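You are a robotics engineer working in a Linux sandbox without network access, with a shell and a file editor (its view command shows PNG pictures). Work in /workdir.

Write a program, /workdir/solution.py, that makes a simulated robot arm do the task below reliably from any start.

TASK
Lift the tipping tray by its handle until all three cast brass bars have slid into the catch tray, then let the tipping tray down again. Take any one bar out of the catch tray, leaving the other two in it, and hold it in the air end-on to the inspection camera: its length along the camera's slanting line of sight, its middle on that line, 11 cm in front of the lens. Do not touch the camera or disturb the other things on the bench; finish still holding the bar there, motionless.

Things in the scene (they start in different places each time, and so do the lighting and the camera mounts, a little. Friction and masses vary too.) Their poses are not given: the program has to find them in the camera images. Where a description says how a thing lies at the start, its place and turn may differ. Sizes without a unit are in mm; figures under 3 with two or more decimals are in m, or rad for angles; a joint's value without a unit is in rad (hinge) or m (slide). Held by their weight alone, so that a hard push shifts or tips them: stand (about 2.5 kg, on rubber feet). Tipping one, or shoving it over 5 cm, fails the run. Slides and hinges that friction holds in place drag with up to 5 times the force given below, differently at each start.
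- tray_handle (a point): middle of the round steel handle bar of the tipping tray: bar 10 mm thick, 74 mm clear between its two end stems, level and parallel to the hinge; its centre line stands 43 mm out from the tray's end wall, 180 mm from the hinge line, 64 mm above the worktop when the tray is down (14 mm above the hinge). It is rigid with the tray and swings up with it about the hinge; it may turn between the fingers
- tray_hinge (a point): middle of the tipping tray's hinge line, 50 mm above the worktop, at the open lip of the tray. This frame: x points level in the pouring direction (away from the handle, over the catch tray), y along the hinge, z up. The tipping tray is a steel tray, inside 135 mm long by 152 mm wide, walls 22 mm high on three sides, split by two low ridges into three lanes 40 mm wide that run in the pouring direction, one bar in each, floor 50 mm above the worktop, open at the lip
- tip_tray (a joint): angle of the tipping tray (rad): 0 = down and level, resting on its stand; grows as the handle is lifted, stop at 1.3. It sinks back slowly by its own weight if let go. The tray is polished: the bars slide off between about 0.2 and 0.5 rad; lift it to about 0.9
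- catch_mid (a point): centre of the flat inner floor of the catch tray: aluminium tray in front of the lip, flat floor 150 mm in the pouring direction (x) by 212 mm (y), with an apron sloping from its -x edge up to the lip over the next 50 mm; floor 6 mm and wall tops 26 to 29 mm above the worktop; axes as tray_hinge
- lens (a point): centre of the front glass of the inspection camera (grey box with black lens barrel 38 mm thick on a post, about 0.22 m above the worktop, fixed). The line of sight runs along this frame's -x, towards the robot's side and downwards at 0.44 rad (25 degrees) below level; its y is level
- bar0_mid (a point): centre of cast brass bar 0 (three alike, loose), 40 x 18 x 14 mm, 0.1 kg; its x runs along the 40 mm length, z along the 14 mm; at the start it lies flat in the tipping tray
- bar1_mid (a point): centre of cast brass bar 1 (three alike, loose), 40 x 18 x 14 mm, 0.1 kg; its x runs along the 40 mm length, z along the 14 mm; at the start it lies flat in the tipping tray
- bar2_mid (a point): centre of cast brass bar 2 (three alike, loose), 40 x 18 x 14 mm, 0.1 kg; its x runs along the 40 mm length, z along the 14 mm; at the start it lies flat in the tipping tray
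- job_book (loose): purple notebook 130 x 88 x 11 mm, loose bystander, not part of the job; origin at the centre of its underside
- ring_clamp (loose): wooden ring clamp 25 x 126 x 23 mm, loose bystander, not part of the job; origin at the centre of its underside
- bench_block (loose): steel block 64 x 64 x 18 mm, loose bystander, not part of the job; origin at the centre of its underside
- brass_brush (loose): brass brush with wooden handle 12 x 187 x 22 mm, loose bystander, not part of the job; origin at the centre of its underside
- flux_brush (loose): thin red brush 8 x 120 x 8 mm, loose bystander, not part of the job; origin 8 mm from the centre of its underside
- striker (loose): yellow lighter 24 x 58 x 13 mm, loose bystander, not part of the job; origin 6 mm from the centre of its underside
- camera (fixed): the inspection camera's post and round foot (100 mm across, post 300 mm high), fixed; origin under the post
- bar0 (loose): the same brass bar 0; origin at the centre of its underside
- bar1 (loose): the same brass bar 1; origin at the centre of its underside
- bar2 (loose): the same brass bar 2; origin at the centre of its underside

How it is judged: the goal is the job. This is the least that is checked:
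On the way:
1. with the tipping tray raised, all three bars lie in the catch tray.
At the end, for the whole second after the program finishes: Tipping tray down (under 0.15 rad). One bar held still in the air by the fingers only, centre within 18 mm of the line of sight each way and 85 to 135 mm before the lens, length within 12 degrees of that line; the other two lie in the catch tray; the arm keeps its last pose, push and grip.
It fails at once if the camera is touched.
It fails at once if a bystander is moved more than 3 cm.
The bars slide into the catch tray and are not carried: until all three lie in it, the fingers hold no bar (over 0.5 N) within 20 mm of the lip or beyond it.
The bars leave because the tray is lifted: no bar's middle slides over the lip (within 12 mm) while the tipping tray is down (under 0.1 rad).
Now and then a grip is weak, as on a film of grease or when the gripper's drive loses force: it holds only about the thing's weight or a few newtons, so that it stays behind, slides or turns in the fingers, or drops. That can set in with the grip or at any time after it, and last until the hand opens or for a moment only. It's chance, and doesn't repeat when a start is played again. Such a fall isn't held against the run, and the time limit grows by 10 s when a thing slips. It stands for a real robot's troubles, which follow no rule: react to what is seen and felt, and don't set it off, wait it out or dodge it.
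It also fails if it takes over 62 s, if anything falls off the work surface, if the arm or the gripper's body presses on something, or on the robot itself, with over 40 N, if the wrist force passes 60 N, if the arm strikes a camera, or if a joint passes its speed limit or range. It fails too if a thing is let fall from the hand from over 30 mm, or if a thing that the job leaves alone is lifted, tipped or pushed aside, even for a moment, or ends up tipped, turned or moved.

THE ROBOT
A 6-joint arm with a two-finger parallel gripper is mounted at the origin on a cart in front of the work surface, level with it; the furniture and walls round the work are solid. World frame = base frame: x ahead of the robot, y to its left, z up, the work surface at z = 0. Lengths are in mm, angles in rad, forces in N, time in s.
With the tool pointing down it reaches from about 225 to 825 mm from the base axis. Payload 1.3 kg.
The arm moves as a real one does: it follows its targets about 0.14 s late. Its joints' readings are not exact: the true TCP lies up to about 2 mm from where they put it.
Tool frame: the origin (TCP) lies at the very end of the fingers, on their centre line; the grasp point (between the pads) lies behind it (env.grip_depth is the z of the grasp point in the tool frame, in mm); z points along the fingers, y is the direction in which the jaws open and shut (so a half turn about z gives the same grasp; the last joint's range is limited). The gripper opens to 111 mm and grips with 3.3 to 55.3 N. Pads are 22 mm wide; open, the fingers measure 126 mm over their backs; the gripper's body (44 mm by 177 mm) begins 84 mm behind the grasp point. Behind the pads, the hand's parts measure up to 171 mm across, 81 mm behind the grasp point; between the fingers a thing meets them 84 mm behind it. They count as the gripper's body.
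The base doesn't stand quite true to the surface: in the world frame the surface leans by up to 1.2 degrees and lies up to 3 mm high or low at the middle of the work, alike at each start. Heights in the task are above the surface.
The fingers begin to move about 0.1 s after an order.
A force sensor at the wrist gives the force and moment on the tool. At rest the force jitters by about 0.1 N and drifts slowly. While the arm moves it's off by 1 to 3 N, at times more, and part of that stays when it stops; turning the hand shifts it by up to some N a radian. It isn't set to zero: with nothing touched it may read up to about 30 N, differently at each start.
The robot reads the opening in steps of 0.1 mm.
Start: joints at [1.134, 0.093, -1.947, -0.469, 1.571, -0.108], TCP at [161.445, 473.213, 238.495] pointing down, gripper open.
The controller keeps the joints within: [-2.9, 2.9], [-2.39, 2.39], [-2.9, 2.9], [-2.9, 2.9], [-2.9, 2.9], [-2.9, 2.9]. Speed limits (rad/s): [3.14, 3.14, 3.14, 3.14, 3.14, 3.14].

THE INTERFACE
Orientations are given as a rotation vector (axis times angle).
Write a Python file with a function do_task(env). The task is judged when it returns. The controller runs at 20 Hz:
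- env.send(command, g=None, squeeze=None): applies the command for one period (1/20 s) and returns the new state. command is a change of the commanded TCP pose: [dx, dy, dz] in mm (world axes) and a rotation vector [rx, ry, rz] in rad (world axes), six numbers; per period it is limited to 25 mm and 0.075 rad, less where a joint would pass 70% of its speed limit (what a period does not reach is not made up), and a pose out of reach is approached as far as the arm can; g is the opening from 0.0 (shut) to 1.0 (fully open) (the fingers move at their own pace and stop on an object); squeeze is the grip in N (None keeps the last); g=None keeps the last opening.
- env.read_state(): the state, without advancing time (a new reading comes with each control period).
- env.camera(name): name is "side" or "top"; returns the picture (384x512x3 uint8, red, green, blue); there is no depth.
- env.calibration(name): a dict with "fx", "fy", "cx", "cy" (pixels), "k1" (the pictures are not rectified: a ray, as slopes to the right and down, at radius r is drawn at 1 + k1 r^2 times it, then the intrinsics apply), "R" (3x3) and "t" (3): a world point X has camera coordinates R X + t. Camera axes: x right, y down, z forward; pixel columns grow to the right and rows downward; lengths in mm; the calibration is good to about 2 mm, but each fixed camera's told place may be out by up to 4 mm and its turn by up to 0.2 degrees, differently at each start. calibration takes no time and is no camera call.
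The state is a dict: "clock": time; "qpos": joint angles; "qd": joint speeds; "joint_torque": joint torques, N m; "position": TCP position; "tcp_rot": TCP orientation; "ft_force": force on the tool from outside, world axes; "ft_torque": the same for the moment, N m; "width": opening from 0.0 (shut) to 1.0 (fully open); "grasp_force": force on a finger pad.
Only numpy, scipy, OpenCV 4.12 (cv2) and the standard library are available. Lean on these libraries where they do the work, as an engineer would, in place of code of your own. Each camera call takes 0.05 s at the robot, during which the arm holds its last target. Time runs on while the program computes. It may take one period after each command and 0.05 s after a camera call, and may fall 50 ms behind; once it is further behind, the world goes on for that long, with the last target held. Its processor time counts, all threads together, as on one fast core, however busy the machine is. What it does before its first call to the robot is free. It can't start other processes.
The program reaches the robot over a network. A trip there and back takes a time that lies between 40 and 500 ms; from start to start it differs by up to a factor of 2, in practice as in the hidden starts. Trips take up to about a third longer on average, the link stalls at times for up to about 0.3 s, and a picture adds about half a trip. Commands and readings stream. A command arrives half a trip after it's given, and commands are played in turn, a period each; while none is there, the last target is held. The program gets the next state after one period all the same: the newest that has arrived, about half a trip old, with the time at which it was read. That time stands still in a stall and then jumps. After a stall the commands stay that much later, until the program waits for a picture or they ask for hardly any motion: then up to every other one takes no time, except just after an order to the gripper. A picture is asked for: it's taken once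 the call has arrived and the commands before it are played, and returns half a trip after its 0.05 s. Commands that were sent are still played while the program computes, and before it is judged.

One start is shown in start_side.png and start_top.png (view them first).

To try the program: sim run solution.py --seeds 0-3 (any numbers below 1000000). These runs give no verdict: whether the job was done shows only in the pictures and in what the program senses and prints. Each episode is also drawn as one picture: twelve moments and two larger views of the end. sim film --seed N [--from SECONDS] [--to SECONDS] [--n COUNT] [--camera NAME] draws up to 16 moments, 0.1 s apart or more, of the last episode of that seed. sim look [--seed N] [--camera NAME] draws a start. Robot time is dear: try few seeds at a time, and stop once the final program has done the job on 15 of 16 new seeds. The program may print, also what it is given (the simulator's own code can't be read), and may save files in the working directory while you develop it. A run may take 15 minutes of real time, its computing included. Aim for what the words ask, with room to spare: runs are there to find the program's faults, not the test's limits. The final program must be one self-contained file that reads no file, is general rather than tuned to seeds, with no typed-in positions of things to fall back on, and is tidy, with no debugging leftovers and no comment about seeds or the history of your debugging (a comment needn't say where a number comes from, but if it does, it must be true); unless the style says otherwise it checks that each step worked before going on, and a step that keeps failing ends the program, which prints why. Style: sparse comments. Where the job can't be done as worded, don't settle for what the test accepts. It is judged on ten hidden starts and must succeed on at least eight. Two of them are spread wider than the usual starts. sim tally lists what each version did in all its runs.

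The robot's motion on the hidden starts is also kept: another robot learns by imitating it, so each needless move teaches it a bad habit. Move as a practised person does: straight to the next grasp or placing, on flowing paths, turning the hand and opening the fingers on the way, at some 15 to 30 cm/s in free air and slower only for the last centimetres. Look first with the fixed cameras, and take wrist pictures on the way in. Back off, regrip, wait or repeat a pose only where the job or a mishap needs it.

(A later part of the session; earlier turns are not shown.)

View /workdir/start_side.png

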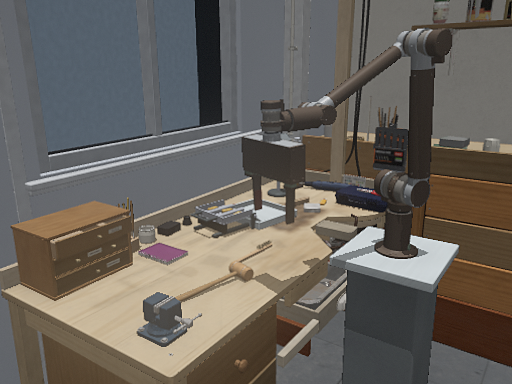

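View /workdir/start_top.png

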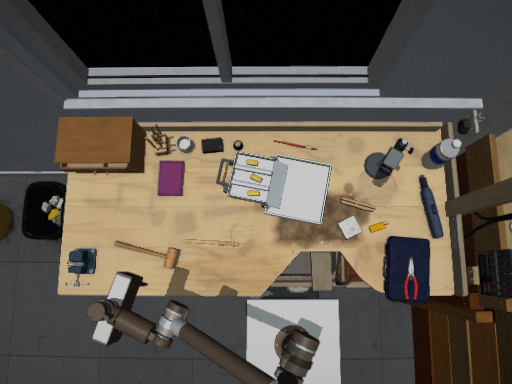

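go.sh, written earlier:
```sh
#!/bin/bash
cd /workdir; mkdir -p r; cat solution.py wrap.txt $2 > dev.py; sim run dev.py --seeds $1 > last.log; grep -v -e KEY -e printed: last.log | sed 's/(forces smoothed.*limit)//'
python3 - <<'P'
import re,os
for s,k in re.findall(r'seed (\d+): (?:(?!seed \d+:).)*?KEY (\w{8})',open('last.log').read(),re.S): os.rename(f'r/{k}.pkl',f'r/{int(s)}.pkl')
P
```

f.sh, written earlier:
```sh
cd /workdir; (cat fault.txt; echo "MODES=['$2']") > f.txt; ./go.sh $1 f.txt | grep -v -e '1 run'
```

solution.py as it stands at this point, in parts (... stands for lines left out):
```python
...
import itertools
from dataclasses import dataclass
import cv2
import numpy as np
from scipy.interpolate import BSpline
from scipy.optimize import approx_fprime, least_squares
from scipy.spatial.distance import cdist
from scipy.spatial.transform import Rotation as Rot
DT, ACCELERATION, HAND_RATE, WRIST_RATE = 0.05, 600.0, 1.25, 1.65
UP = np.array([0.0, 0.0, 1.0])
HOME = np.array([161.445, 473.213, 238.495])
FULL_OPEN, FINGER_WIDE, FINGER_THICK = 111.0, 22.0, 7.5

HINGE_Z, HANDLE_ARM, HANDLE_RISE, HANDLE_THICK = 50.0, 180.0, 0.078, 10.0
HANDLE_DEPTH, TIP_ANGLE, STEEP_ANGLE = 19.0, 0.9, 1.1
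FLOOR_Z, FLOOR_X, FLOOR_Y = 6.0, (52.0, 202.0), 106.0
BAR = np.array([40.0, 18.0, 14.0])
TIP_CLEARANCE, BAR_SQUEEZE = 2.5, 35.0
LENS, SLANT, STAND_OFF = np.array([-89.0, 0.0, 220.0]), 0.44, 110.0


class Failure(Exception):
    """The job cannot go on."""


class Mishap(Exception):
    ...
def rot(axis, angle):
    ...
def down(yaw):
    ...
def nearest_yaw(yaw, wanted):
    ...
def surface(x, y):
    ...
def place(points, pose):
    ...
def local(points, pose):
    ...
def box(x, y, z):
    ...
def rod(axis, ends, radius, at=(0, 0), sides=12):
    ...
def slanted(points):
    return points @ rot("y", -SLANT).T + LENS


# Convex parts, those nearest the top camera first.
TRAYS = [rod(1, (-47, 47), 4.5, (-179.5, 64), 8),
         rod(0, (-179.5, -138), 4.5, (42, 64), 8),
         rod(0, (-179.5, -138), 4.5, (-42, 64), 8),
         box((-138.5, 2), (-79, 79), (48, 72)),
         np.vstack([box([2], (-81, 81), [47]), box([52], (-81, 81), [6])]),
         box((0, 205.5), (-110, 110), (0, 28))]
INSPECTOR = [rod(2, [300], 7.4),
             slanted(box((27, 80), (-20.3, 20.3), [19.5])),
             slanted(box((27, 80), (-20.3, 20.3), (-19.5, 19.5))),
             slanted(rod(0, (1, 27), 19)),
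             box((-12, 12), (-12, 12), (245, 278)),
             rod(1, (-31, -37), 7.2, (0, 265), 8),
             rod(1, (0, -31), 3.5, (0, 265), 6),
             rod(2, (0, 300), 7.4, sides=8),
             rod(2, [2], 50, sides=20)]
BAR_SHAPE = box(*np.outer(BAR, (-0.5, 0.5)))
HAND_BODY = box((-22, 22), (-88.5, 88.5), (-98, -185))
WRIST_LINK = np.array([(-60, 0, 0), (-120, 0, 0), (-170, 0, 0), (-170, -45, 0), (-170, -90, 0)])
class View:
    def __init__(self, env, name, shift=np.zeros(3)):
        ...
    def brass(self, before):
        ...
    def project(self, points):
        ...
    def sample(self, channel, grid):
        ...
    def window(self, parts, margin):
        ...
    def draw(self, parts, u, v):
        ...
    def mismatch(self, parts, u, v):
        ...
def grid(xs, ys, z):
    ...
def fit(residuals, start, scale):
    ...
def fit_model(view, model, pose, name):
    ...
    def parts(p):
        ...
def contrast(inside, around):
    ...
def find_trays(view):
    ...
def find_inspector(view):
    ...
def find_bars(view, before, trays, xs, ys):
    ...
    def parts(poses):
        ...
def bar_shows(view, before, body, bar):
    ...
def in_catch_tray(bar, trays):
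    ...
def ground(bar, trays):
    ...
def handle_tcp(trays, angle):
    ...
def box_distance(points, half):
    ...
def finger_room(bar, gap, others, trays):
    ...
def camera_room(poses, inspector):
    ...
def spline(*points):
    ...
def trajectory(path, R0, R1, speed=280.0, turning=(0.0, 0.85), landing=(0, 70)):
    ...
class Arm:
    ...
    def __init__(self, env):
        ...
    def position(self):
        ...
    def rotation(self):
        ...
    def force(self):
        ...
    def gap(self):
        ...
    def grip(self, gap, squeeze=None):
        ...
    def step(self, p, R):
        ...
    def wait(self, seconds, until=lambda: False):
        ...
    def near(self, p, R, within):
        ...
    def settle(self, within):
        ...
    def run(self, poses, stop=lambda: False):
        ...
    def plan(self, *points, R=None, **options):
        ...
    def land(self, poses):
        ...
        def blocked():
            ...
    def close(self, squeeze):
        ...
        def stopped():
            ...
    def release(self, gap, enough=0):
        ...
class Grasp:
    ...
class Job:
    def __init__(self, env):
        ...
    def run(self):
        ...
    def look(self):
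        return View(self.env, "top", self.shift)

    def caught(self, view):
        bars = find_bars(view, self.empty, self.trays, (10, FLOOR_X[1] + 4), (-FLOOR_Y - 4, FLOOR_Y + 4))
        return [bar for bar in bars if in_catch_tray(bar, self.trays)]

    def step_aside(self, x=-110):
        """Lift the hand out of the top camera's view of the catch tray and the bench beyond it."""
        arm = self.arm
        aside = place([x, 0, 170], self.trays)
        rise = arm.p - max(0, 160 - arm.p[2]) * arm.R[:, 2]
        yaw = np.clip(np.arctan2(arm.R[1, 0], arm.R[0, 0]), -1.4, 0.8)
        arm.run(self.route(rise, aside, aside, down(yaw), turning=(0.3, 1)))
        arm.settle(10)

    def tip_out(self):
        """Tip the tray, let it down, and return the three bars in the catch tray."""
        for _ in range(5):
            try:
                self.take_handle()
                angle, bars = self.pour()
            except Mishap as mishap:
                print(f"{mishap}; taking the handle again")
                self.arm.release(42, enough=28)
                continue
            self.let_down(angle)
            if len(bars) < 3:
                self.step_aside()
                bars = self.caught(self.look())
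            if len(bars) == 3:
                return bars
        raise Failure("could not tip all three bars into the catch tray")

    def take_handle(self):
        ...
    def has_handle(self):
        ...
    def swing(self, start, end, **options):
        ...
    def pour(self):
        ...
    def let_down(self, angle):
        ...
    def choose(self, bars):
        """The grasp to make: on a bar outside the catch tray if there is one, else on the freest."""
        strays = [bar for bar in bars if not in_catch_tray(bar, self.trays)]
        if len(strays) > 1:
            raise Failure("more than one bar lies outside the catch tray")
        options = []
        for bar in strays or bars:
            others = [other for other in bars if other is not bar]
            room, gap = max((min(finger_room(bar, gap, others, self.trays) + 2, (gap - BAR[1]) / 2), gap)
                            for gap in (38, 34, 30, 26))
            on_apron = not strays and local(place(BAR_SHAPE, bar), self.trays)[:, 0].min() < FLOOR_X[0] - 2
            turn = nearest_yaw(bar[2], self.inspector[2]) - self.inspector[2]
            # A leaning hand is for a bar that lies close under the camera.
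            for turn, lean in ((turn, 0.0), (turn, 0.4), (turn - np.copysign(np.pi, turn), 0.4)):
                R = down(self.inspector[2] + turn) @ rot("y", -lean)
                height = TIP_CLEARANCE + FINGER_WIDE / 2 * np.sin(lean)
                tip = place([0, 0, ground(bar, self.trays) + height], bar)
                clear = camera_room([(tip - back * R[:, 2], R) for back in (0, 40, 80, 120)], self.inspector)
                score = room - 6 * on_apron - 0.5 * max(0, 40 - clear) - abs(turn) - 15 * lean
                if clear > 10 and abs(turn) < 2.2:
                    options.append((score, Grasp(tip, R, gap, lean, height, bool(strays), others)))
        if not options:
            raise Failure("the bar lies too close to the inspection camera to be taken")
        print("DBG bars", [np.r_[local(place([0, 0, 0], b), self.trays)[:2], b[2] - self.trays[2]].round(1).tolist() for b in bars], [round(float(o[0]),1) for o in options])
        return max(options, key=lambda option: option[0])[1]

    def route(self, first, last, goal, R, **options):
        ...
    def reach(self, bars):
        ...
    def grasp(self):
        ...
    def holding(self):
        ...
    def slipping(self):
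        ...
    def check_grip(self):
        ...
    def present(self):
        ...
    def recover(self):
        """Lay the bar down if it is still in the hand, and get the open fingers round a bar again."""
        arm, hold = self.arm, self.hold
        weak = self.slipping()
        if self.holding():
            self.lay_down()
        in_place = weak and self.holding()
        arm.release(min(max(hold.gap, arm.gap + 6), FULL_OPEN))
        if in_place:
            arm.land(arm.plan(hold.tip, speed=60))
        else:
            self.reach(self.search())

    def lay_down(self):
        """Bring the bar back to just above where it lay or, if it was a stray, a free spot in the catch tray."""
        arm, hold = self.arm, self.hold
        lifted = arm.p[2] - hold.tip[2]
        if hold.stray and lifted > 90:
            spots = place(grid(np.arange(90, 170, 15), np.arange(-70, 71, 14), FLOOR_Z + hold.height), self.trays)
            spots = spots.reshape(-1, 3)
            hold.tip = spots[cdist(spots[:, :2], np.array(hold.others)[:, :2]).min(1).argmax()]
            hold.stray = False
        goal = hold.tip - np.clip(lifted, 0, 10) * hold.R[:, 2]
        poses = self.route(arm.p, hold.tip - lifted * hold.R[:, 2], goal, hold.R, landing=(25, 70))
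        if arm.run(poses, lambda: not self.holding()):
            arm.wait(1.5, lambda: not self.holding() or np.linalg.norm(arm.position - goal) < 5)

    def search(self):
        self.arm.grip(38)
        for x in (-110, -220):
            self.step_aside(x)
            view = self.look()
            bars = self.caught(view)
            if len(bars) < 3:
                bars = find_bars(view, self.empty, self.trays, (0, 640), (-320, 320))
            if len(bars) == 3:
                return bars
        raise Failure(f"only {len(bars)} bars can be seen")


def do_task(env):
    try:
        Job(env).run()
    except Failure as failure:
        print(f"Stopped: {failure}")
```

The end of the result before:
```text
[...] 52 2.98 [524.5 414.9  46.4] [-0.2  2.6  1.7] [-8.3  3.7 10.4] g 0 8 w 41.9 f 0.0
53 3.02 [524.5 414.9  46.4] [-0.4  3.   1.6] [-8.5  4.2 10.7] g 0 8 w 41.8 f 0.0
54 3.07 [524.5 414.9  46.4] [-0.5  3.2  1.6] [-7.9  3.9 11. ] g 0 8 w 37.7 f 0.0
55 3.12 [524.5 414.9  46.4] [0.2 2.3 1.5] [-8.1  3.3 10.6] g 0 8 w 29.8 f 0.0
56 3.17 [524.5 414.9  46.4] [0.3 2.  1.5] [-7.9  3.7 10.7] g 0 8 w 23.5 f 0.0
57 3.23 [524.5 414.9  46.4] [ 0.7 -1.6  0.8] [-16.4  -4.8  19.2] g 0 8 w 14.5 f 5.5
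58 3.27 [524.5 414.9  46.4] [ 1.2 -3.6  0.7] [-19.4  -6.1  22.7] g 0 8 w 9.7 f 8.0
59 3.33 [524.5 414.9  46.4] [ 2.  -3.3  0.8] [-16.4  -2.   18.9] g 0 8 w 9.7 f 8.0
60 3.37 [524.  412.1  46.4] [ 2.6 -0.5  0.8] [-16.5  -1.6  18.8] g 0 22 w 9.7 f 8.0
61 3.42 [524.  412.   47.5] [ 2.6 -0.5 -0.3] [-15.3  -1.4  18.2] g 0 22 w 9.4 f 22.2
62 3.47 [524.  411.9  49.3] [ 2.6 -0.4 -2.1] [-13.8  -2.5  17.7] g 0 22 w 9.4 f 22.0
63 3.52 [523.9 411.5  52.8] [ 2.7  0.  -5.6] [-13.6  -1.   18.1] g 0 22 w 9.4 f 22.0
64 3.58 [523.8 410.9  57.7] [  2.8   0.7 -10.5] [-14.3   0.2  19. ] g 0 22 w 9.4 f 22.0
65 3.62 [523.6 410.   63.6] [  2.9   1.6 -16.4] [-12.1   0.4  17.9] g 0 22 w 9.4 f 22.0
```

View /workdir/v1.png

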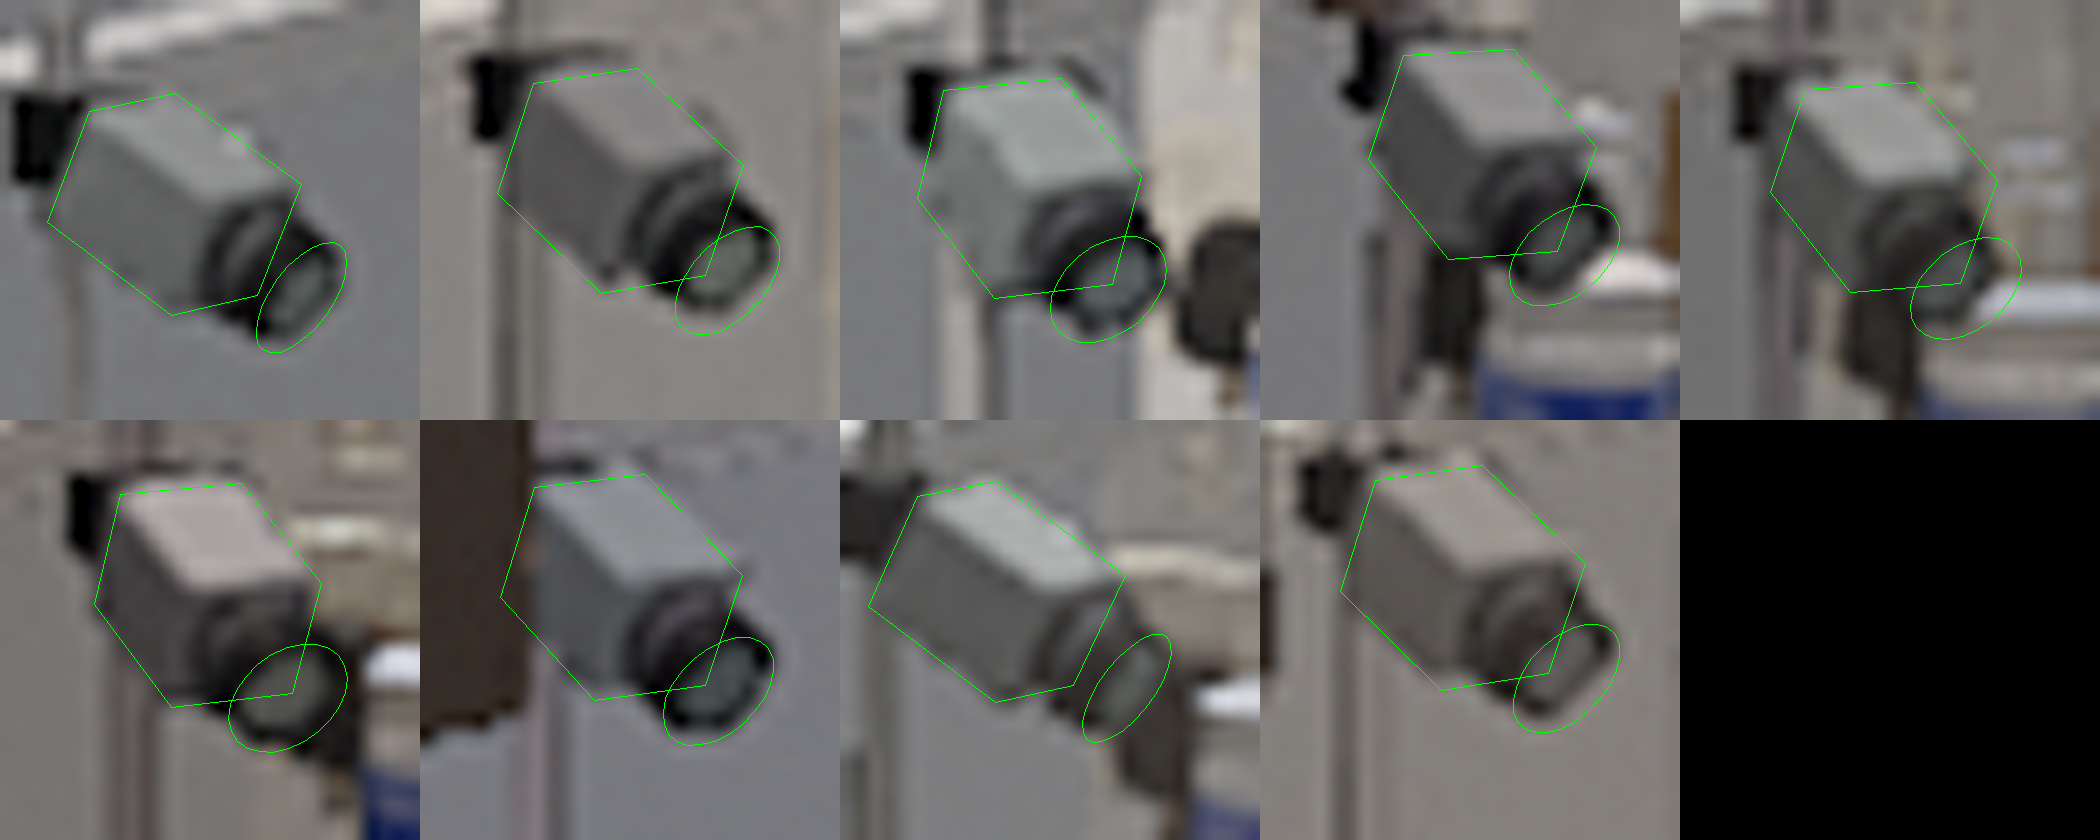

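```bash
cd /workdir; python3 - <<'E'
s=open('solution.py').read()
def rep(a,b):
    global s
    assert s.count(a)==1,a
    s=s.replace(a,b)
def between(a,b,new):
    global s
    i=s.index(a); j=s.index(b,i); s=s[:i]+new+s[j:]
rep("[-89.0, 0.0, 220.0]","[-88.0, 0.0, 221.0]"); rep("slanted(rod(0, (1, 27), 19))","slanted(rod(0, (0, 26.5), 19))")
s=s.replace("(27, 80)","(26.5, 79)")
between("        weak = self.slipping()","    def lay_down",'''        weak = self.slipping()
        if self.holding() and arm.p[2] - hold.tip[2] > 18:
            self.lay_down()
        if weak and self.holding():
            arm.grip(hold.gap)
            arm.land(arm.plan(hold.tip, speed=80))
            arm.release(hold.gap, enough=hold.gap)
        else:
            arm.release(min(max(hold.gap, arm.gap + 6), FULL_OPEN))
            self.reach(self.search())

''')
rep("hold.tip - np.clip(lifted, 0, 10) * hold.R[:, 2]","hold.tip - 10 * hold.R[:, 2]")
open('solution.py','w').write(s)
E
F(){ grep -v -e drawn -e 'DBG bars' -e 'DBG width'; }
./go.sh 29-32 far.txt | F; sh f.sh 33 hup | F; sh f.sh 34 hlow | F; sh f.sh 35 hdown | F; sh f.sh 36 weak | F
```

```text
seed 29: ran (13.56 s, 0.17 s of it while the program computed)
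  peaks : {'wrist_N': 8.56, 'joint_speed': 0.27}
    FAKE [ 6.07658367e+02 -3.24513380e+02 -3.28678129e-01] [ 600.   -230.     -0.95]
    DBG shift [-0.1 -1.2  0. ] 9.617602591792656
    DBG room 0 62
    DBG room 0 63
    [-0.1293443   0.23630435 -2.32015006 -1.2958853   1.25445446  0.76974864]
seed 30: ran (13.48 s, 0.18 s of it while the program computed)
  peaks : {'wrist_N': 8.44, 'joint_speed': 0.37}
    FAKE [ 5.97257630e+02 -2.95593826e+02 -4.84465552e-01] [ 600.   -230.     -0.95]
    DBG shift [-0.1  3.2  0. ] 9.617602591792656
    DBG room 0 68
    DBG room 0 68
    [-0.12019215  0.23493583 -2.31962477 -1.29070833  1.25176891  0.77909654]
seed 31: ran (14.65 s, 0.17 s of it while the program computed)
  peaks : {'wrist_N': 8.88, 'joint_speed': 0.51}
    FAKE [ 5.95498642e+02 -3.85137328e+02 -4.34475593e-01] [ 5.9e+02 -4.0e+02  2.5e-01]
    DBG shift [-0.  -1.3  0. ] 9.617602591792656
    DBG room 0 335
    DBG room 0 50
    [-1.0722503   0.40323507 -1.91643659 -0.8640923   1.99585874 -1.29678106]
seed 32: ran (14.38 s, 0.17 s of it while the program computed)
  peaks : {'wrist_N': 10.65, 'joint_speed': 0.55}
    FAKE [ 6.58356355e+02 -1.72769545e+02 -1.41972936e-01] [ 5.4e+02 -2.0e+02 -3.5e-01]
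    DBG shift [-0.5 -6.2  0. ] 9.617602591792656
    DBG room 0 56
    DBG room 0 54
    [-0.56095441  0.03449143 -2.69837521 -1.59347294  1.65963694 -0.19405607]
4 run
seed 33: ran (17.18 s, 0.17 s of it while the program computed)
  peaks : {'wrist_N': 8.39, 'joint_speed': 0.52}
    MODE hup
    DBG shift [0.1 0.7 0. ] 9.617602591792656
    FAULT at 4.2417 [509. 240. 102.]
    the handle slipped out; taking the handle again
    DBG shift [0.  0.1 0. ] 9.617602591792656
    DBG room 0 122
    DBG room 0 77
    DBG show 50.072243 45.573032 [0.67274256 0.95553016]
seed 34: ran (17.15 s, 0.21 s of it while the program computed)
  peaks : {'wrist_N': 7.76, 'joint_speed': 0.53}
    MODE hlow
    DBG shift [-0.3  5.1  0. ] 9.617602591792656
    FAULT at 3.6833 [483. 334.  52.]
    the handle slipped out; taking the handle again
    DBG shift [-0.2  3.6  0. ] 9.733477321814254
    DBG room 0 133
    DBG room 0 37
    DBG show 57.075645 42.31173 [1.0246869  0.75543508]
seed 35: ran (13.15 s, 0.18 s of it while the program computed)
  peaks : {'wrist_N': 8.2, 'joint_speed': 0.57}
    MODE hdown
    DBG shift [ 0.1 -0.3  0. ] 9.617602591792656
    FAULT at 5.9 [486. 313. 144.]
    the handle slipped out; the tray sinks by itself
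    DBG room 0 259
    DBG room 0 77
    DBG show 56.103592 37.524887 [0.44156188 0.56082812]
seed 36: ran (18.39 s, 0.18 s of it while the program computed)
  peaks : {'wrist_N': 8.14, 'joint_speed': 0.53}
    MODE weak
    DBG shift [0.1 3.1 0. ] 9.617602591792656
    DBG room 0 169
    DBG room 0 77
    FAULT at 11.15 [ 477. -146.  130.]
    the grip went weak; taking a bar again
    DBG room 0 81
    DBG room 0 77
    DBG show 51.035854 37.601665 [0.71880077 1.62992845]
```

```bash
cd /workdir; sed -i '/print("DBG/d' solution.py; python3 - <<'E'
s=open('solution.py').read()
def rep(a,b):
    global s
    assert s.count(a)==1,a
    s=s.replace(a,b)
def between(a,b,new):
    global s
    i=s.index(a); j=s.index(b,i); s=s[:i]+new+s[j:]
between("    def search(","def do_task","\n")
between("    def step_aside(","    def tip_out(",'''    def search(self, find):
        """Move the hand out of the top camera's way, further if need be, until `find` sees three bars."""
        arm = self.arm
        for x in (-110, -230):
            aside = place([x, 0, 170], self.trays)
            rise = arm.p - max(0, 160 - arm.p[2]) * arm.R[:, 2]
            yaw = np.clip(np.arctan2(arm.R[1, 0], arm.R[0, 0]), -1.4, 0.8)
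            arm.run(self.route(rise, aside, aside, down(yaw), turning=(0.3, 1)))
            arm.settle(10)
            bars = find(self.look())
            if len(bars) == 3:
                break
        return bars

''')
rep('''    def search(self, find)''','''    def anywhere(self, view):
        bars = self.caught(view)
        return bars if len(bars) == 3 else find_bars(view, self.empty, self.trays, (0, 640), (-320, 320))

    def search(self, find)''')
rep('''                self.step_aside()
                bars = self.caught(self.look())
''','''                bars = self.search(self.caught)
''')
rep("self.reach(self.search())","self.reach(self.search(self.anywhere))")
rep('''        strays = [bar''','''        if len(bars) < 3:
            raise Failure(f"only {len(bars)} bars can be seen")
        strays = [bar''')
rep('''        Job(env).run()
''','''        Job(env).run()
        print("Holding a bar end-on to the inspection camera.")
''')
open('solution.py','w').write(s)
E
cat solution.py; awk 'length>120' solution.py
```

```text
"""Tip three brass bars into the catch tray and hold one end-on to the inspection camera."""
import itertools
from dataclasses import dataclass

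import cv2
import numpy as np
from scipy.interpolate import BSpline
from scipy.optimize import approx_fprime, least_squares
from scipy.spatial.distance import cdist
from scipy.spatial.transform import Rotation as Rot

DT, ACCELERATION, HAND_RATE, WRIST_RATE = 0.05, 600.0, 1.25, 1.65
UP = np.array([0.0, 0.0, 1.0])
HOME = np.array([161.445, 473.213, 238.495])
FULL_OPEN, FINGER_WIDE, FINGER_THICK = 111.0, 22.0, 7.5

HINGE_Z, HANDLE_ARM, HANDLE_RISE, HANDLE_THICK = 50.0, 180.0, 0.078, 10.0
HANDLE_DEPTH, TIP_ANGLE, STEEP_ANGLE = 19.0, 0.9, 1.1
FLOOR_Z, FLOOR_X, FLOOR_Y = 6.0, (52.0, 202.0), 106.0
BAR = np.array([40.0, 18.0, 14.0])
TIP_CLEARANCE, BAR_SQUEEZE = 2.5, 35.0
LENS, SLANT, STAND_OFF = np.array([-88.0, 0.0, 221.0]), 0.44, 110.0


class Failure(Exception):
    """The job cannot go on."""


class Mishap(Exception):
    """A step went wrong and may be tried again."""


# ---------------------------------------------------------------- geometry

def rot(axis, angle):
    return Rot.from_euler(axis, angle).as_matrix()


def down(yaw):
    return rot("z", yaw) @ np.diag([1.0, -1.0, -1.0])


def nearest_yaw(yaw, wanted):
    return wanted + (yaw - wanted + np.pi / 2) % np.pi - np.pi / 2


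def surface(x, y):
    """Height of the worktop in the base frame, measured by touch."""
    return 5.6 - 0.009 * x + 0.001 * y


def place(points, pose):
    """Points of a thing that stands on the worktop at (x, y, yaw), in the base frame."""
    x, y, yaw = pose
    c, s = np.cos(yaw), np.sin(yaw)
    return np.asarray(points, float) @ [[c, s, 0], [-s, c, 0], [0, 0, 1]] + [x, y, surface(x, y)]


def local(points, pose):
    return (np.asarray(points) - place([0, 0, 0], pose)) @ rot("z", pose[2])


def box(x, y, z):
    return np.array(list(itertools.product(x, y, z)), float)


def rod(axis, ends, radius, at=(0, 0), sides=12):
    a = np.arange(sides) * 2 * np.pi / sides
    ring = np.c_[np.cos(a), np.sin(a)] * radius + at
    return np.vstack([np.insert(ring, axis, end, axis=1) for end in ends])


def slanted(points):
    return points @ rot("y", -SLANT).T + LENS


# Convex parts, those nearest the top camera first.
TRAYS = [rod(1, (-47, 47), 4.5, (-179.5, 64), 8),
         rod(0, (-179.5, -138), 4.5, (42, 64), 8),
         rod(0, (-179.5, -138), 4.5, (-42, 64), 8),
         box((-138.5, 2), (-79, 79), (48, 72)),
         np.vstack([box([2], (-81, 81), [47]), box([52], (-81, 81), [6])]),
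         box((0, 205.5), (-110, 110), (0, 28))]
INSPECTOR = [rod(2, [300], 7.4),
             slanted(box((26.5, 79), (-20.3, 20.3), [19.5])),
             slanted(box((26.5, 79), (-20.3, 20.3), (-19.5, 19.5))),
             slanted(rod(0, (0, 26.5), 19)),
             box((-12, 12), (-12, 12), (245, 278)),
             rod(1, (-31, -37), 7.2, (0, 265), 8),
             rod(1, (0, -31), 3.5, (0, 265), 6),
             rod(2, (0, 300), 7.4, sides=8),
             rod(2, [2], 50, sides=20)]
BAR_SHAPE = box(*np.outer(BAR, (-0.5, 0.5)))
HAND_BODY = box((-22, 22), (-88.5, 88.5), (-98, -185))
WRIST_LINK = np.array([(-60, 0, 0), (-120, 0, 0), (-170, 0, 0), (-170, -45, 0), (-170, -90, 0)])


# ---------------------------------------------------------------- vision

class View:
    def __init__(self, env, name, shift=np.zeros(3)):
        self.rgb = env.camera(name).astype(np.float32)
        cal = env.calibration(name)
        self.R, self.k1 = np.asarray(cal["R"]), cal["k1"]
        self.t = cal["t"] - self.R @ shift
        self.focal, self.centre = np.array([cal["fx"], cal["fy"]]), np.array([cal["cx"], cal["cy"]])
        r, g, b = cv2.split(self.rgb)
        self.light = (r + g + b) / 765
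        self.warm = ((r + g) / 2 - b) / ((r + g) / 2 + 10)
        # The bench is mostly bare wood and the room mostly grey, which gives the tint of the light.
        bench = self.sample(self.warm, grid(np.arange(330, 750, 10), np.arange(-450, 550, 10), 0))
        self.wood, neutral = np.percentile(bench, 70), np.percentile(self.warm[self.light > 0.15], 30)
        self.grey = np.clip((0.75 - abs(self.warm - neutral) / (self.wood - neutral)) / 0.4, 0, 1)

    def brass(self, before):
        """How much each pixel looks like brass that was not there in the earlier view."""
        return np.clip((self.warm - np.maximum(before.warm, before.wood - 0.09) - 0.04) / 0.13, 0, 1)

    def project(self, points):
        p = points @ self.R.T + self.t
        s = p[..., :2] / p[..., 2:]
        return s * (1 + self.k1 * (s * s).sum(-1, keepdims=True)) * self.focal + self.centre

    def sample(self, channel, grid):
        uv = self.project(grid).astype(np.float32)
        return cv2.remap(channel, uv[..., 0], uv[..., 1], cv2.INTER_LINEAR)

    def window(self, parts, margin):
        """Columns and rows of the pixels within `margin` of the parts."""
        mask = np.zeros(self.light.shape, np.uint8)
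        for part in parts:
            cv2.fillConvexPoly(mask, cv2.convexHull(self.project(part).round().astype(np.int32)), 1)
        return np.nonzero(cv2.dilate(mask, np.ones((2 * margin + 1,) * 2, np.uint8)))[::-1]

    def draw(self, parts, u, v):
        """The share of each pixel that each part covers, earlier parts hiding later ones."""
        pixels = np.array([u, v, np.ones_like(u)], np.float32)
        free, layers = np.ones(len(u), np.float32), []
        for part in parts:
            uv = self.project(part)
            hull = uv[cv2.convexHull(uv.astype(np.float32), returnPoints=False).ravel()]
            edge = np.roll(hull, -1, 0) - hull
            normal = edge[:, ::-1] * [1, -1] / (np.linalg.norm(edge, axis=1, keepdims=True) + 1e-9)
            outside = (np.c_[normal, -(normal * hull).sum(1)].astype(np.float32) @ pixels).max(0)
            layers.append(free * np.clip(0.5 - outside / 1.5, 0, 1))
            free = free - layers[-1]
        return np.array(layers)

    def mismatch(self, parts, u, v):
        """Residuals of a model made of parts in shades of grey that stands on wood."""
        layers = self.draw(parts, u, v)
        grey = self.grey[v, u]
        light = grey * self.light[v, u]
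        shades = np.linalg.solve(layers @ layers.T + 0.01 * np.eye(len(layers)), layers @ light)
        return np.r_[layers.sum(0) - grey, 2 * (shades @ layers - light)]


def grid(xs, ys, z):
    return np.stack(np.broadcast_arrays(xs[:, None], ys[None], float(z)), -1)


def fit(residuals, start, scale):
    scale = np.asarray(scale, float)
    return least_squares(residuals, start, lambda x: approx_fprime(x, residuals, 0.2 * scale),
                         x_scale=scale, loss="soft_l1", f_scale=0.3, ftol=1e-3, max_nfev=10).x


def fit_model(view, model, pose, name):
    """Refine a model's pose on the worktop and check that it covers grey pixels."""
    def parts(p):
        return [place(part, p) for part in model]

    u, v = view.window(parts(pose), 4)
    pose = fit(lambda p: view.mismatch(parts(p), u, v), pose, (1, 1, 0.01))
    cover, grey = view.draw(parts(pose), u, v).sum(0), view.grey[v, u]
    overlap = np.minimum(cover, grey).sum() / np.maximum(cover, grey).sum()
    if overlap < 0.55:
        raise Failure(f"cannot find the {name} (best overlap {overlap:.2f})")
    return pose


def contrast(inside, around):
    around = around & ~inside
    return (inside / inside.sum() - around / around.sum()).astype(np.float32)


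def find_trays(view):
    """Pose of the hinge frame."""
    cells = grid(np.arange(200, 900, 8), np.arange(-500, 750, 8), 40)
    grey = view.sample(view.grey, cells)
    offsets = grid(*[np.arange(-32, 33) * 8] * 2, 0)
    found = []
    for yaw in np.arange(-np.pi, np.pi, 0.12):
        x, y, _ = np.moveaxis(offsets @ rot("z", yaw), -1, 0)
        inside, around = [((abs(x + 69) < 70 + e) & (abs(y) < 79 + e))
                          | ((abs(x - 103) < 103 + e) & (abs(y) < 110 + e)) for e in (0, 24)]
        _, score, _, (j, i) = cv2.minMaxLoc(cv2.filter2D(grey, -1, contrast(inside, around)))
        found.append((score, *cells[i, j, :2], yaw))
    return fit_model(view, TRAYS, max(found)[1:], "trays")


def find_inspector(view):
    """Pose of the inspection camera's foot; its x axis points against the line of sight."""
    cells = grid(np.arange(250, 850, 4), np.arange(-650, 650, 4), 2)
    radius = np.hypot(*np.mgrid[-16:17, -16:17]) * 4
    dark = view.grey * np.clip((0.7 - view.light) / 0.15, 0, 1)
    score = cv2.filter2D(view.sample(dark, cells), -1, contrast(radius < 49, radius < 62))
    found = []
    for _ in range(4):
        _, roundness, _, (j, i) = cv2.minMaxLoc(score)
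        cv2.circle(score, (j, i), 15, -1.0, -1)
        x, y, _ = cells[i, j]
        yaws = np.arctan2(y, x) + np.arange(-1.2, 1.21, 0.15)
        models = [[place(part, (x, y, yaw)) for part in INSPECTOR] for yaw in yaws]
        u, v = view.window(sum(models[::2], []), 2)
        k = np.argmin([(view.mismatch(model, u, v) ** 2).sum() for model in models])
        cost = (view.mismatch(models[k], *view.window(models[k], 2)) ** 2).mean()
        found.append((cost / max(roundness, 0.01), x, y, yaws[k]))
    return fit_model(view, INSPECTOR, min(found)[1:], "inspection camera")


def find_bars(view, before, trays, xs, ys):
    """Poses (x, y, yaw) of up to three bars that have come into a region of the hinge frame since `before`."""
    step = 2.0
    cells = place(grid(np.arange(*xs, step), np.arange(*ys, step), 14), trays)
    brass = view.brass(before)
    plan = view.sample(brass, cells)
    offsets = grid(*[np.arange(-14, 15) * step] * 2, 0)
    yaws = np.arange(0, np.pi, np.pi / 12)
    spans = [abs(offsets @ rot("z", yaw))[..., :2] for yaw in yaws]
    kernels = [contrast((s < (20, 9)).all(-1), (s < (24, 13)).all(-1)).clip(-0.002) for s in spans]
    bars = []
    for _ in range(3):
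        scores = np.array([cv2.filter2D(plan, -1, k, borderType=cv2.BORDER_CONSTANT) for k in kernels])
        if scores.max() < 0.3:
            break
        k, i, j = np.unravel_index(scores.argmax(), scores.shape)
        bars.append((*cells[i, j, :2], trays[2] + yaws[k]))
        plan[(abs(local(cells, bars[-1]))[..., :2] < (22, 10)).all(-1)] = 0
    if not bars:
        return []
    lifts = [(ground(bar, trays) + BAR[2] / 2) * UP for bar in bars]

    def parts(poses):
        return [place(BAR_SHAPE + lift, p) for lift, p in zip(lifts, np.reshape(poses, (-1, 3)))]

    u, v = view.window(parts(bars), 2)
    poses = fit(lambda p: view.draw(parts(p), u, v).sum(0) - brass[v, u], np.ravel(bars), (1, 1, 0.05) * len(bars))
    return list(poses.reshape(-1, 3))


def bar_shows(view, before, body, bar):
    """Whether the part of the held bar that the hand leaves in view is seen where it should be."""
    u, v = view.window([bar], 4)
    expected, seen = view.draw([body, bar], u, v)[1], view.brass(before)[v, u]
    if expected.sum() < 15:
        return True
    if seen.sum() < 0.2 * expected.sum():
        return False
    return np.linalg.norm(np.average([u, v], 1, seen) - np.average([u, v], 1, expected)) < 4


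# ---------------------------------------------------------------- planning

def in_catch_tray(bar, trays):
    x, y, _ = local(place([0, 0, 0], bar), trays)
    return 25 < x < FLOOR_X[1] and abs(y) < FLOOR_Y


def ground(bar, trays):
    return FLOOR_Z if in_catch_tray(bar, trays) else 0.0


def handle_tcp(trays, angle):
    a = np.asarray(angle, float) + HANDLE_RISE
    z = HINGE_Z + HANDLE_ARM * np.sin(a) - HANDLE_DEPTH
    return place(np.stack([-HANDLE_ARM * np.cos(a), 0 * a, z], -1), trays)


def box_distance(points, half):
    """Signed distance from a rectangle or box about the origin."""
    d = abs(points[..., :len(half)]) - half
    return np.linalg.norm(d.clip(0), axis=-1) + d.max(-1).clip(None, 0)


def finger_room(bar, gap, others, trays):
    """Room between the open fingers and the other bars, the catch tray's walls and its apron."""
    sides = np.outer((-1, 1), (gap / 2, gap / 2 + FINGER_THICK)).ravel()
    points = place(box(np.linspace(-0.5, 0.5, 5) * FINGER_WIDE, sides, [0]), bar)
    floor = box_distance(local(points, trays) - [np.mean(FLOOR_X), 0, 0], (np.ptp(FLOOR_X) / 2, FLOOR_Y))
    room = [-floor if in_catch_tray(bar, trays) else floor - 4]
    room += [box_distance(local(points, other), BAR[:2] / 2) for other in others]
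    return np.min(room)


def camera_room(poses, inspector):
    """Least distance from the hand and wrist link to the inspection camera, taken as a set of balls."""
    head = slanted(box(np.linspace(10, 90, 6), [0], [0]))
    stand = place(np.vstack([head, box([0], [0], np.arange(0, 301, 20)), [0, -28, 265]]), inspector)
    radii = np.r_[23, [28] * (len(head) - 1), [13] * (len(stand) - len(head))]
    room = np.inf
    for p, R in poses:
        for z, half in ((-45, (20, 27, 55)), (-141, (22, 89, 46)), (-240, (38, 38, 60))):
            room = min(room, (box_distance((stand - p) @ R - z * UP, half) - radii).min())
        link = p - 255 * R[:, 2] + WRIST_LINK @ rot("z", np.arctan2(p[1], p[0])).T
        room = min(room, (cdist(link, stand) - radii).min() - 40)
    return room


def spline(*points):
    """A dense path from the first point to the last that rounds those between."""
    k = min(2, len(points) - 1)
    knots = np.r_[[0] * k, np.linspace(0, 1, len(points) - k + 1), [1] * k]
    return BSpline(knots, np.array(points), k)(np.linspace(0, 1, 200))


def trajectory(path, R0, R1, speed=280.0, turning=(0.0, 0.85), landing=(0, 70)):
    """One pose per period. The hand turns over the share `turning`; `landing` is the last (mm, mm/s)."""
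    ds = np.linalg.norm(np.diff(path, axis=0), axis=1) + 1e-3
    s = np.r_[0, np.cumsum(ds)]
    turn = Rot.from_matrix(R1 @ R0.T).as_rotvec()
    share = np.clip((s / s[-1] - turning[0]) / (turning[1] - turning[0]), 0, 1)
    share = share * share * (3 - 2 * share)
    hand_turn = np.diff(share) * np.linalg.norm(turn)
    wrist_turn = abs(np.diff(share * turn[2] - np.arctan2(path[:, 1], path[:, 0])))
    limit = ds / np.max([ds / speed, hand_turn / HAND_RATE, wrist_turn / WRIST_RATE], axis=0)
    limit = np.where(s[1:] > s[-1] - landing[0], np.minimum(limit, landing[1]), limit)
    v = np.sqrt((np.r_[0, limit[:-1], 0] ** 2 + 2 * ACCELERATION * abs(s[:, None] - s)).min(1))
    t = np.r_[0, np.cumsum(2 * ds / (v[1:] + v[:-1]))]
    ticks = np.linspace(0, t[-1], int(t[-1] / DT) + 2)[1:]
    points = np.column_stack([np.interp(ticks, t, axis) for axis in path.T])
    return list(zip(points, Rot.from_rotvec(np.outer(np.interp(ticks, t, share), turn)).as_matrix() @ R0))


# ---------------------------------------------------------------- the arm

class Arm:
    """Keeps the commanded pose (p, R) and the newest state."""

    def __init__(self, env):
        self.env = env
        self.state = env.read_state()
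        x_axis = self.rotation[:, 0]
        self.p, self.R = HOME.copy(), down(np.arctan2(x_axis[1], x_axis[0]))
        self.opening = self.squeeze = None

    @property
    def position(self):
        return np.asarray(self.state["position"])

    @property
    def rotation(self):
        return Rot.from_rotvec(self.state["tcp_rot"]).as_matrix()

    @property
    def force(self):
        return np.asarray(self.state["ft_force"])

    @property
    def gap(self):
        return self.state["width"] * FULL_OPEN

    def grip(self, gap, squeeze=None):
        self.opening, self.squeeze = gap / FULL_OPEN, squeeze or self.squeeze

    def step(self, p, R):
        turn = Rot.from_matrix(R @ self.R.T).as_rotvec()
        self.state = self.env.send(np.r_[p - self.p, turn], self.opening, self.squeeze)
        self.p, self.R = p, R

    def wait(self, seconds, until=lambda: False):
        for _ in range(round(seconds / DT)):
            if until():
                return True
            self.step(self.p, self.R)
        return until()

    def near(self, p, R, within):
        turn = Rot.from_matrix(self.rotation @ R.T).magnitude()
        return np.linalg.norm(self.position - p) < within and turn < within / 100

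    def settle(self, within):
        return self.wait(1.5, lambda: np.linalg.norm(self.position - self.p) < within)

    def run(self, poses, stop=lambda: False):
        """Play the poses; on `stop`, brake along the path and return False."""
        for i, pose in enumerate(poses):
            self.step(*pose)
            if stop():
                if i + 1 < len(poses):
                    self.step((self.p + poses[i + 1][0]) / 2, self.R)
                return False
        return True

    def plan(self, *points, R=None, **options):
        return trajectory(spline(self.p, *points), self.R, self.R if R is None else R, **options)

    def land(self, poses):
        """Play poses that end in a descent. If the hand meets something, rest there and return False."""
        forces, floor = [], poses[-1][0][2]

        def blocked():
            forces.append(self.force[2])
            return self.position[2] < floor + 60 and forces[-1] - np.median(forces[-30:]) > 10

        if self.run(poses, blocked):
            self.wait(1.5, lambda: blocked() or self.position[2] < floor + 4)
        if not blocked():
            return True
        self.step(np.r_[self.p[:2], min(self.position[2] + 1, self.p[2] + 24)], self.R)
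        return False

    def close(self, squeeze):
        """Shut the fingers and return the gap at which they stop."""
        self.grip(0, squeeze)
        gaps = []

        def stopped():
            gaps.append(self.gap)
            pressing = self.state["grasp_force"] > 0.5 and len(gaps) > 2 and gaps[-2] - gaps[-1] < 0.5
            return pressing or self.gap < 3

        self.wait(0.2)
        self.wait(1.5, stopped)
        return self.gap

    def release(self, gap, enough=0):
        """Open the fingers to `gap`, going on as soon as they have let go or stand `enough` apart."""
        enough = min(max(enough, self.gap + 2), gap - 2)
        self.grip(gap)
        self.wait(1.5, lambda: self.gap > enough)


# ---------------------------------------------------------------- the job

@dataclass
class Grasp:
    tip: np.ndarray
    R: np.ndarray
    gap: float
    lean: float
    height: float  # of the TCP over the bar's underside
    stray: bool
    others: list


class Job:
    def __init__(self, env):
        self.env, self.arm = env, Arm(env)
        self.empty = View(env, "top")
        self.trays, self.inspector = find_trays(self.empty), find_inspector(self.empty)
        self.shift = np.zeros(3)
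        self.hold = self.width = None

    def run(self):
        self.reach(self.tip_out())
        for _ in range(5):
            try:
                self.grasp()
                return self.present()
            except Mishap as mishap:
                print(f"{mishap}; taking a bar again")
                self.recover()
        raise Failure("no bar stayed in the fingers")

    def look(self):
        return View(self.env, "top", self.shift)

    def caught(self, view):
        bars = find_bars(view, self.empty, self.trays, (10, FLOOR_X[1] + 4), (-FLOOR_Y - 4, FLOOR_Y + 4))
        return [bar for bar in bars if in_catch_tray(bar, self.trays)]

    def anywhere(self, view):
        bars = self.caught(view)
        return bars if len(bars) == 3 else find_bars(view, self.empty, self.trays, (0, 640), (-320, 320))

    def search(self, find):
        """Move the hand out of the top camera's way, further if need be, until `find` sees three bars."""
        arm = self.arm
        for x in (-110, -230):
            aside = place([x, 0, 170], self.trays)
            rise = arm.p - max(0, 160 - arm.p[2]) * arm.R[:, 2]
            yaw = np.clip(np.arctan2(arm.R[1, 0], arm.R[0, 0]), -1.4, 0.8)
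            arm.run(self.route(rise, aside, aside, down(yaw), turning=(0.3, 1)))
            arm.settle(10)
            bars = find(self.look())
            if len(bars) == 3:
                break
        return bars

    def tip_out(self):
        """Tip the tray, let it down, and return the three bars in the catch tray."""
        for _ in range(5):
            try:
                self.take_handle()
                angle, bars = self.pour()
            except Mishap as mishap:
                print(f"{mishap}; taking the handle again")
                self.arm.release(42, enough=28)
                continue
            self.let_down(angle)
            if len(bars) < 3:
                bars = self.search(self.caught)
            if len(bars) == 3:
                return bars
        raise Failure("could not tip all three bars into the catch tray")

    def take_handle(self):
        arm = self.arm
        goal = handle_tcp(self.trays, 0)
        arm.grip(42)
        above = goal + min(130, arm.p[2] - goal[2]) * UP
        if not arm.land(arm.plan(above, goal, R=down(self.trays[2] + np.pi / 2), landing=(22, 80))):
            raise Mishap("the fingers met something above the handle")
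        arm.close(8)
        if not arm.wait(0.5, self.has_handle):
            raise Mishap(f"the fingers shut to {arm.gap:.1f} mm, not on the handle")
        # The arm yields as the fingers centre on the handle, which shows the top camera's error that way.
        along = rot("z", self.trays[2])[:, 0]
        error = along * ((arm.position - goal) @ along)
        self.trays, self.inspector, self.shift = self.trays + error, self.inspector + error, self.shift + error
        arm.grip(0, 22)
        arm.step(goal + error, arm.R)

    def has_handle(self):
        return abs(self.arm.gap - HANDLE_THICK) < 4

    def swing(self, start, end, **options):
        arm, rest = self.arm, self.arm.force
        poses = trajectory(handle_tcp(self.trays, np.linspace(start, end, 100)), arm.R, arm.R, **options)
        if not arm.run(poses, lambda: not self.has_handle() or np.linalg.norm(arm.force - rest) > 35):
            raise Mishap("the tray jammed" if self.has_handle() else "the handle slipped out")

    def pour(self):
        """Lift the tray, further if a bar is missing, and return its angle and the bars caught."""
        for start, angle in ((0, TIP_ANGLE), (TIP_ANGLE, STEEP_ANGLE)):
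            self.swing(start, angle, speed=125)
            self.arm.wait(0.6 if start else 0.25)
            view = self.look()
            self.arm.wait(DT)
            if not self.has_handle():
                raise Mishap("the handle slipped out")
            bars = self.caught(view)
            if len(bars) == 3:
                break
        return angle, bars

    def let_down(self, angle):
        # The handle has rolled a few mm towards the fingertips; a light grip lets it slide back at the stop.
        self.arm.grip(0, 10)
        try:
            self.swing(angle, 0.035, speed=150, landing=(12, 70))
            self.arm.settle(10)
            self.arm.release(36)
        except Mishap as mishap:
            print(f"{mishap}; the tray sinks by itself")
            self.arm.release(36, enough=30)

    def choose(self, bars):
        """The grasp to make: on a bar outside the catch tray if there is one, else on the freest."""
        if len(bars) < 3:
            raise Failure(f"only {len(bars)} bars can be seen")
        strays = [bar for bar in bars if not in_catch_tray(bar, self.trays)]
        if len(strays) > 1:
            raise Failure("more than one bar lies outside the catch tray")
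        options = []
        for bar in strays or bars:
            others = [other for other in bars if other is not bar]
            room, gap = max((min(finger_room(bar, gap, others, self.trays) + 2, (gap - BAR[1]) / 2), gap)
                            for gap in (38, 34, 30, 26))
            on_apron = not strays and local(place(BAR_SHAPE, bar), self.trays)[:, 0].min() < FLOOR_X[0] - 2
            turn = nearest_yaw(bar[2], self.inspector[2]) - self.inspector[2]
            # A leaning hand is for a bar that lies close under the camera.
            for turn, lean in ((turn, 0.0), (turn, 0.4), (turn - np.copysign(np.pi, turn), 0.4)):
                R = down(self.inspector[2] + turn) @ rot("y", -lean)
                height = TIP_CLEARANCE + FINGER_WIDE / 2 * np.sin(lean)
                tip = place([0, 0, ground(bar, self.trays) + height], bar)
                clear = camera_room([(tip - back * R[:, 2], R) for back in (0, 40, 80, 120)], self.inspector)
                score = room - 6 * on_apron - 0.5 * max(0, 40 - clear) - abs(turn) - 15 * lean
                if clear > 10 and abs(turn) < 2.2:
                    options.append((score, Grasp(tip, R, gap, lean, height, bool(strays), others)))
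        if not options:
            raise Failure("the bar lies too close to the inspection camera to be taken")
        return max(options, key=lambda option: option[0])[1]

    def route(self, first, last, goal, R, **options):
        """Poses to the goal by way of two points, swinging wide of the inspection camera if need be."""
        away = -rot("z", self.inspector[2])[:, 0] + rot("z", self.inspector[2])[:, 1] / 2
        best = (-np.inf, None)
        for wide in (0, 40, 80, 120):
            via = [first] + [(first + last) / 2 + wide * away] * (wide > 0) + [last] * (last is not goal)
            poses = self.arm.plan(*via, goal, R=R, **options)
            best = max(best, (camera_room(poses[::3] + poses[-1:], self.inspector), poses), key=lambda b: b[0])
            if best[0] > 35:
                break
        if best[0] < 8:
            raise Failure("there is no way past the inspection camera")
        return best[1]

    def reach(self, bars):
        """Bring the open fingers down on either side of a bar."""
        arm = self.arm
        hold = self.hold = self.choose(bars)
        arm.grip(hold.gap)
        arm.land(self.route(np.r_[arm.p[:2], max(arm.p[2], 135)], hold.tip - 125 * hold.R[:, 2], hold.tip, hold.R,
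                            turning=(0.12, 0.8), landing=(32, 25) if hold.stray else (22, 80)))
        hold.tip = arm.p

    def grasp(self):
        self.width = self.arm.close(BAR_SQUEEZE)
        if not self.holding():
            raise Mishap(f"the fingers shut to {self.width:.1f} mm, not across one bar")
        self.arm.wait(0.2, lambda: not self.slipping())
        self.check_grip()

    def holding(self):
        return BAR[2] - 2 < self.width < BAR[1] + 2 and abs(self.arm.gap - self.width) < 2.5

    def slipping(self):
        return not self.holding() or self.arm.state["grasp_force"] < 0.5 * BAR_SQUEEZE

    def check_grip(self):
        if self.slipping():
            raise Mishap("the grip went weak" if self.holding() else "the bar fell out of the fingers")

    def present(self):
        arm, hold = self.arm, self.hold
        sight = rot("z", self.inspector[2]) @ rot("y", -SLANT)
        R = sight @ down(0) @ rot("y", -hold.lean)
        target = place(slanted(np.array([-STAND_OFF, 0, 0])), self.inspector)
        tall = BAR[1] + BAR[2] - self.width
        goal = target + sight[:, 2] * (hold.height - tall / 2)
        if arm.run(self.route(arm.p - 130 * arm.R[:, 2], goal, goal, R, turning=(0.1, 0.95)), self.slipping):
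            arm.wait(2, lambda: self.slipping() or arm.near(goal, R, 2))
        self.check_grip()
        if not arm.near(goal, R, 4):
            arm.p, arm.R = arm.position, arm.rotation
            arm.run(arm.plan(goal, R=R, speed=80))
            if not arm.wait(2, lambda: arm.near(goal, R, 4)):
                raise Failure("the arm cannot reach the pose in front of the camera")
        view = self.look()
        arm.wait(0.2, self.slipping)
        self.check_grip()
        if not bar_shows(view, self.empty, HAND_BODY @ R.T + goal, BAR_SHAPE @ sight.T + target):
            raise Mishap("the bar has shifted in the fingers")

    def recover(self):
        """Lay the bar down if it is still in the hand, and get the open fingers round a bar again."""
        arm, hold = self.arm, self.hold
        weak = self.slipping()
        if self.holding() and arm.p[2] - hold.tip[2] > 18:
            self.lay_down()
        if weak and self.holding():
            arm.grip(hold.gap)
            arm.land(arm.plan(hold.tip, speed=80))
            arm.release(hold.gap, enough=hold.gap)
        else:
            arm.release(min(max(hold.gap, arm.gap + 6), FULL_OPEN))
            self.reach(self.search(self.anywhere))

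    def lay_down(self):
        """Bring the bar back to just above where it lay or, if it was a stray, a free spot in the catch tray."""
        arm, hold = self.arm, self.hold
        lifted = arm.p[2] - hold.tip[2]
        if hold.stray and lifted > 90:
            spots = place(grid(np.arange(90, 170, 15), np.arange(-70, 71, 14), FLOOR_Z + hold.height), self.trays)
            spots = spots.reshape(-1, 3)
            hold.tip = spots[cdist(spots[:, :2], np.array(hold.others)[:, :2]).min(1).argmax()]
            hold.stray = False
        goal = hold.tip - 10 * hold.R[:, 2]
        poses = self.route(arm.p, hold.tip - lifted * hold.R[:, 2], goal, hold.R, landing=(25, 70))
        if arm.run(poses, lambda: not self.holding()):
            arm.wait(1.5, lambda: not self.holding() or np.linalg.norm(arm.position - goal) < 5)


def do_task(env):
    try:
        Job(env).run()
        print("Holding a bar end-on to the inspection camera.")
    except Failure as failure:
        print(f"Stopped: {failure}")
```

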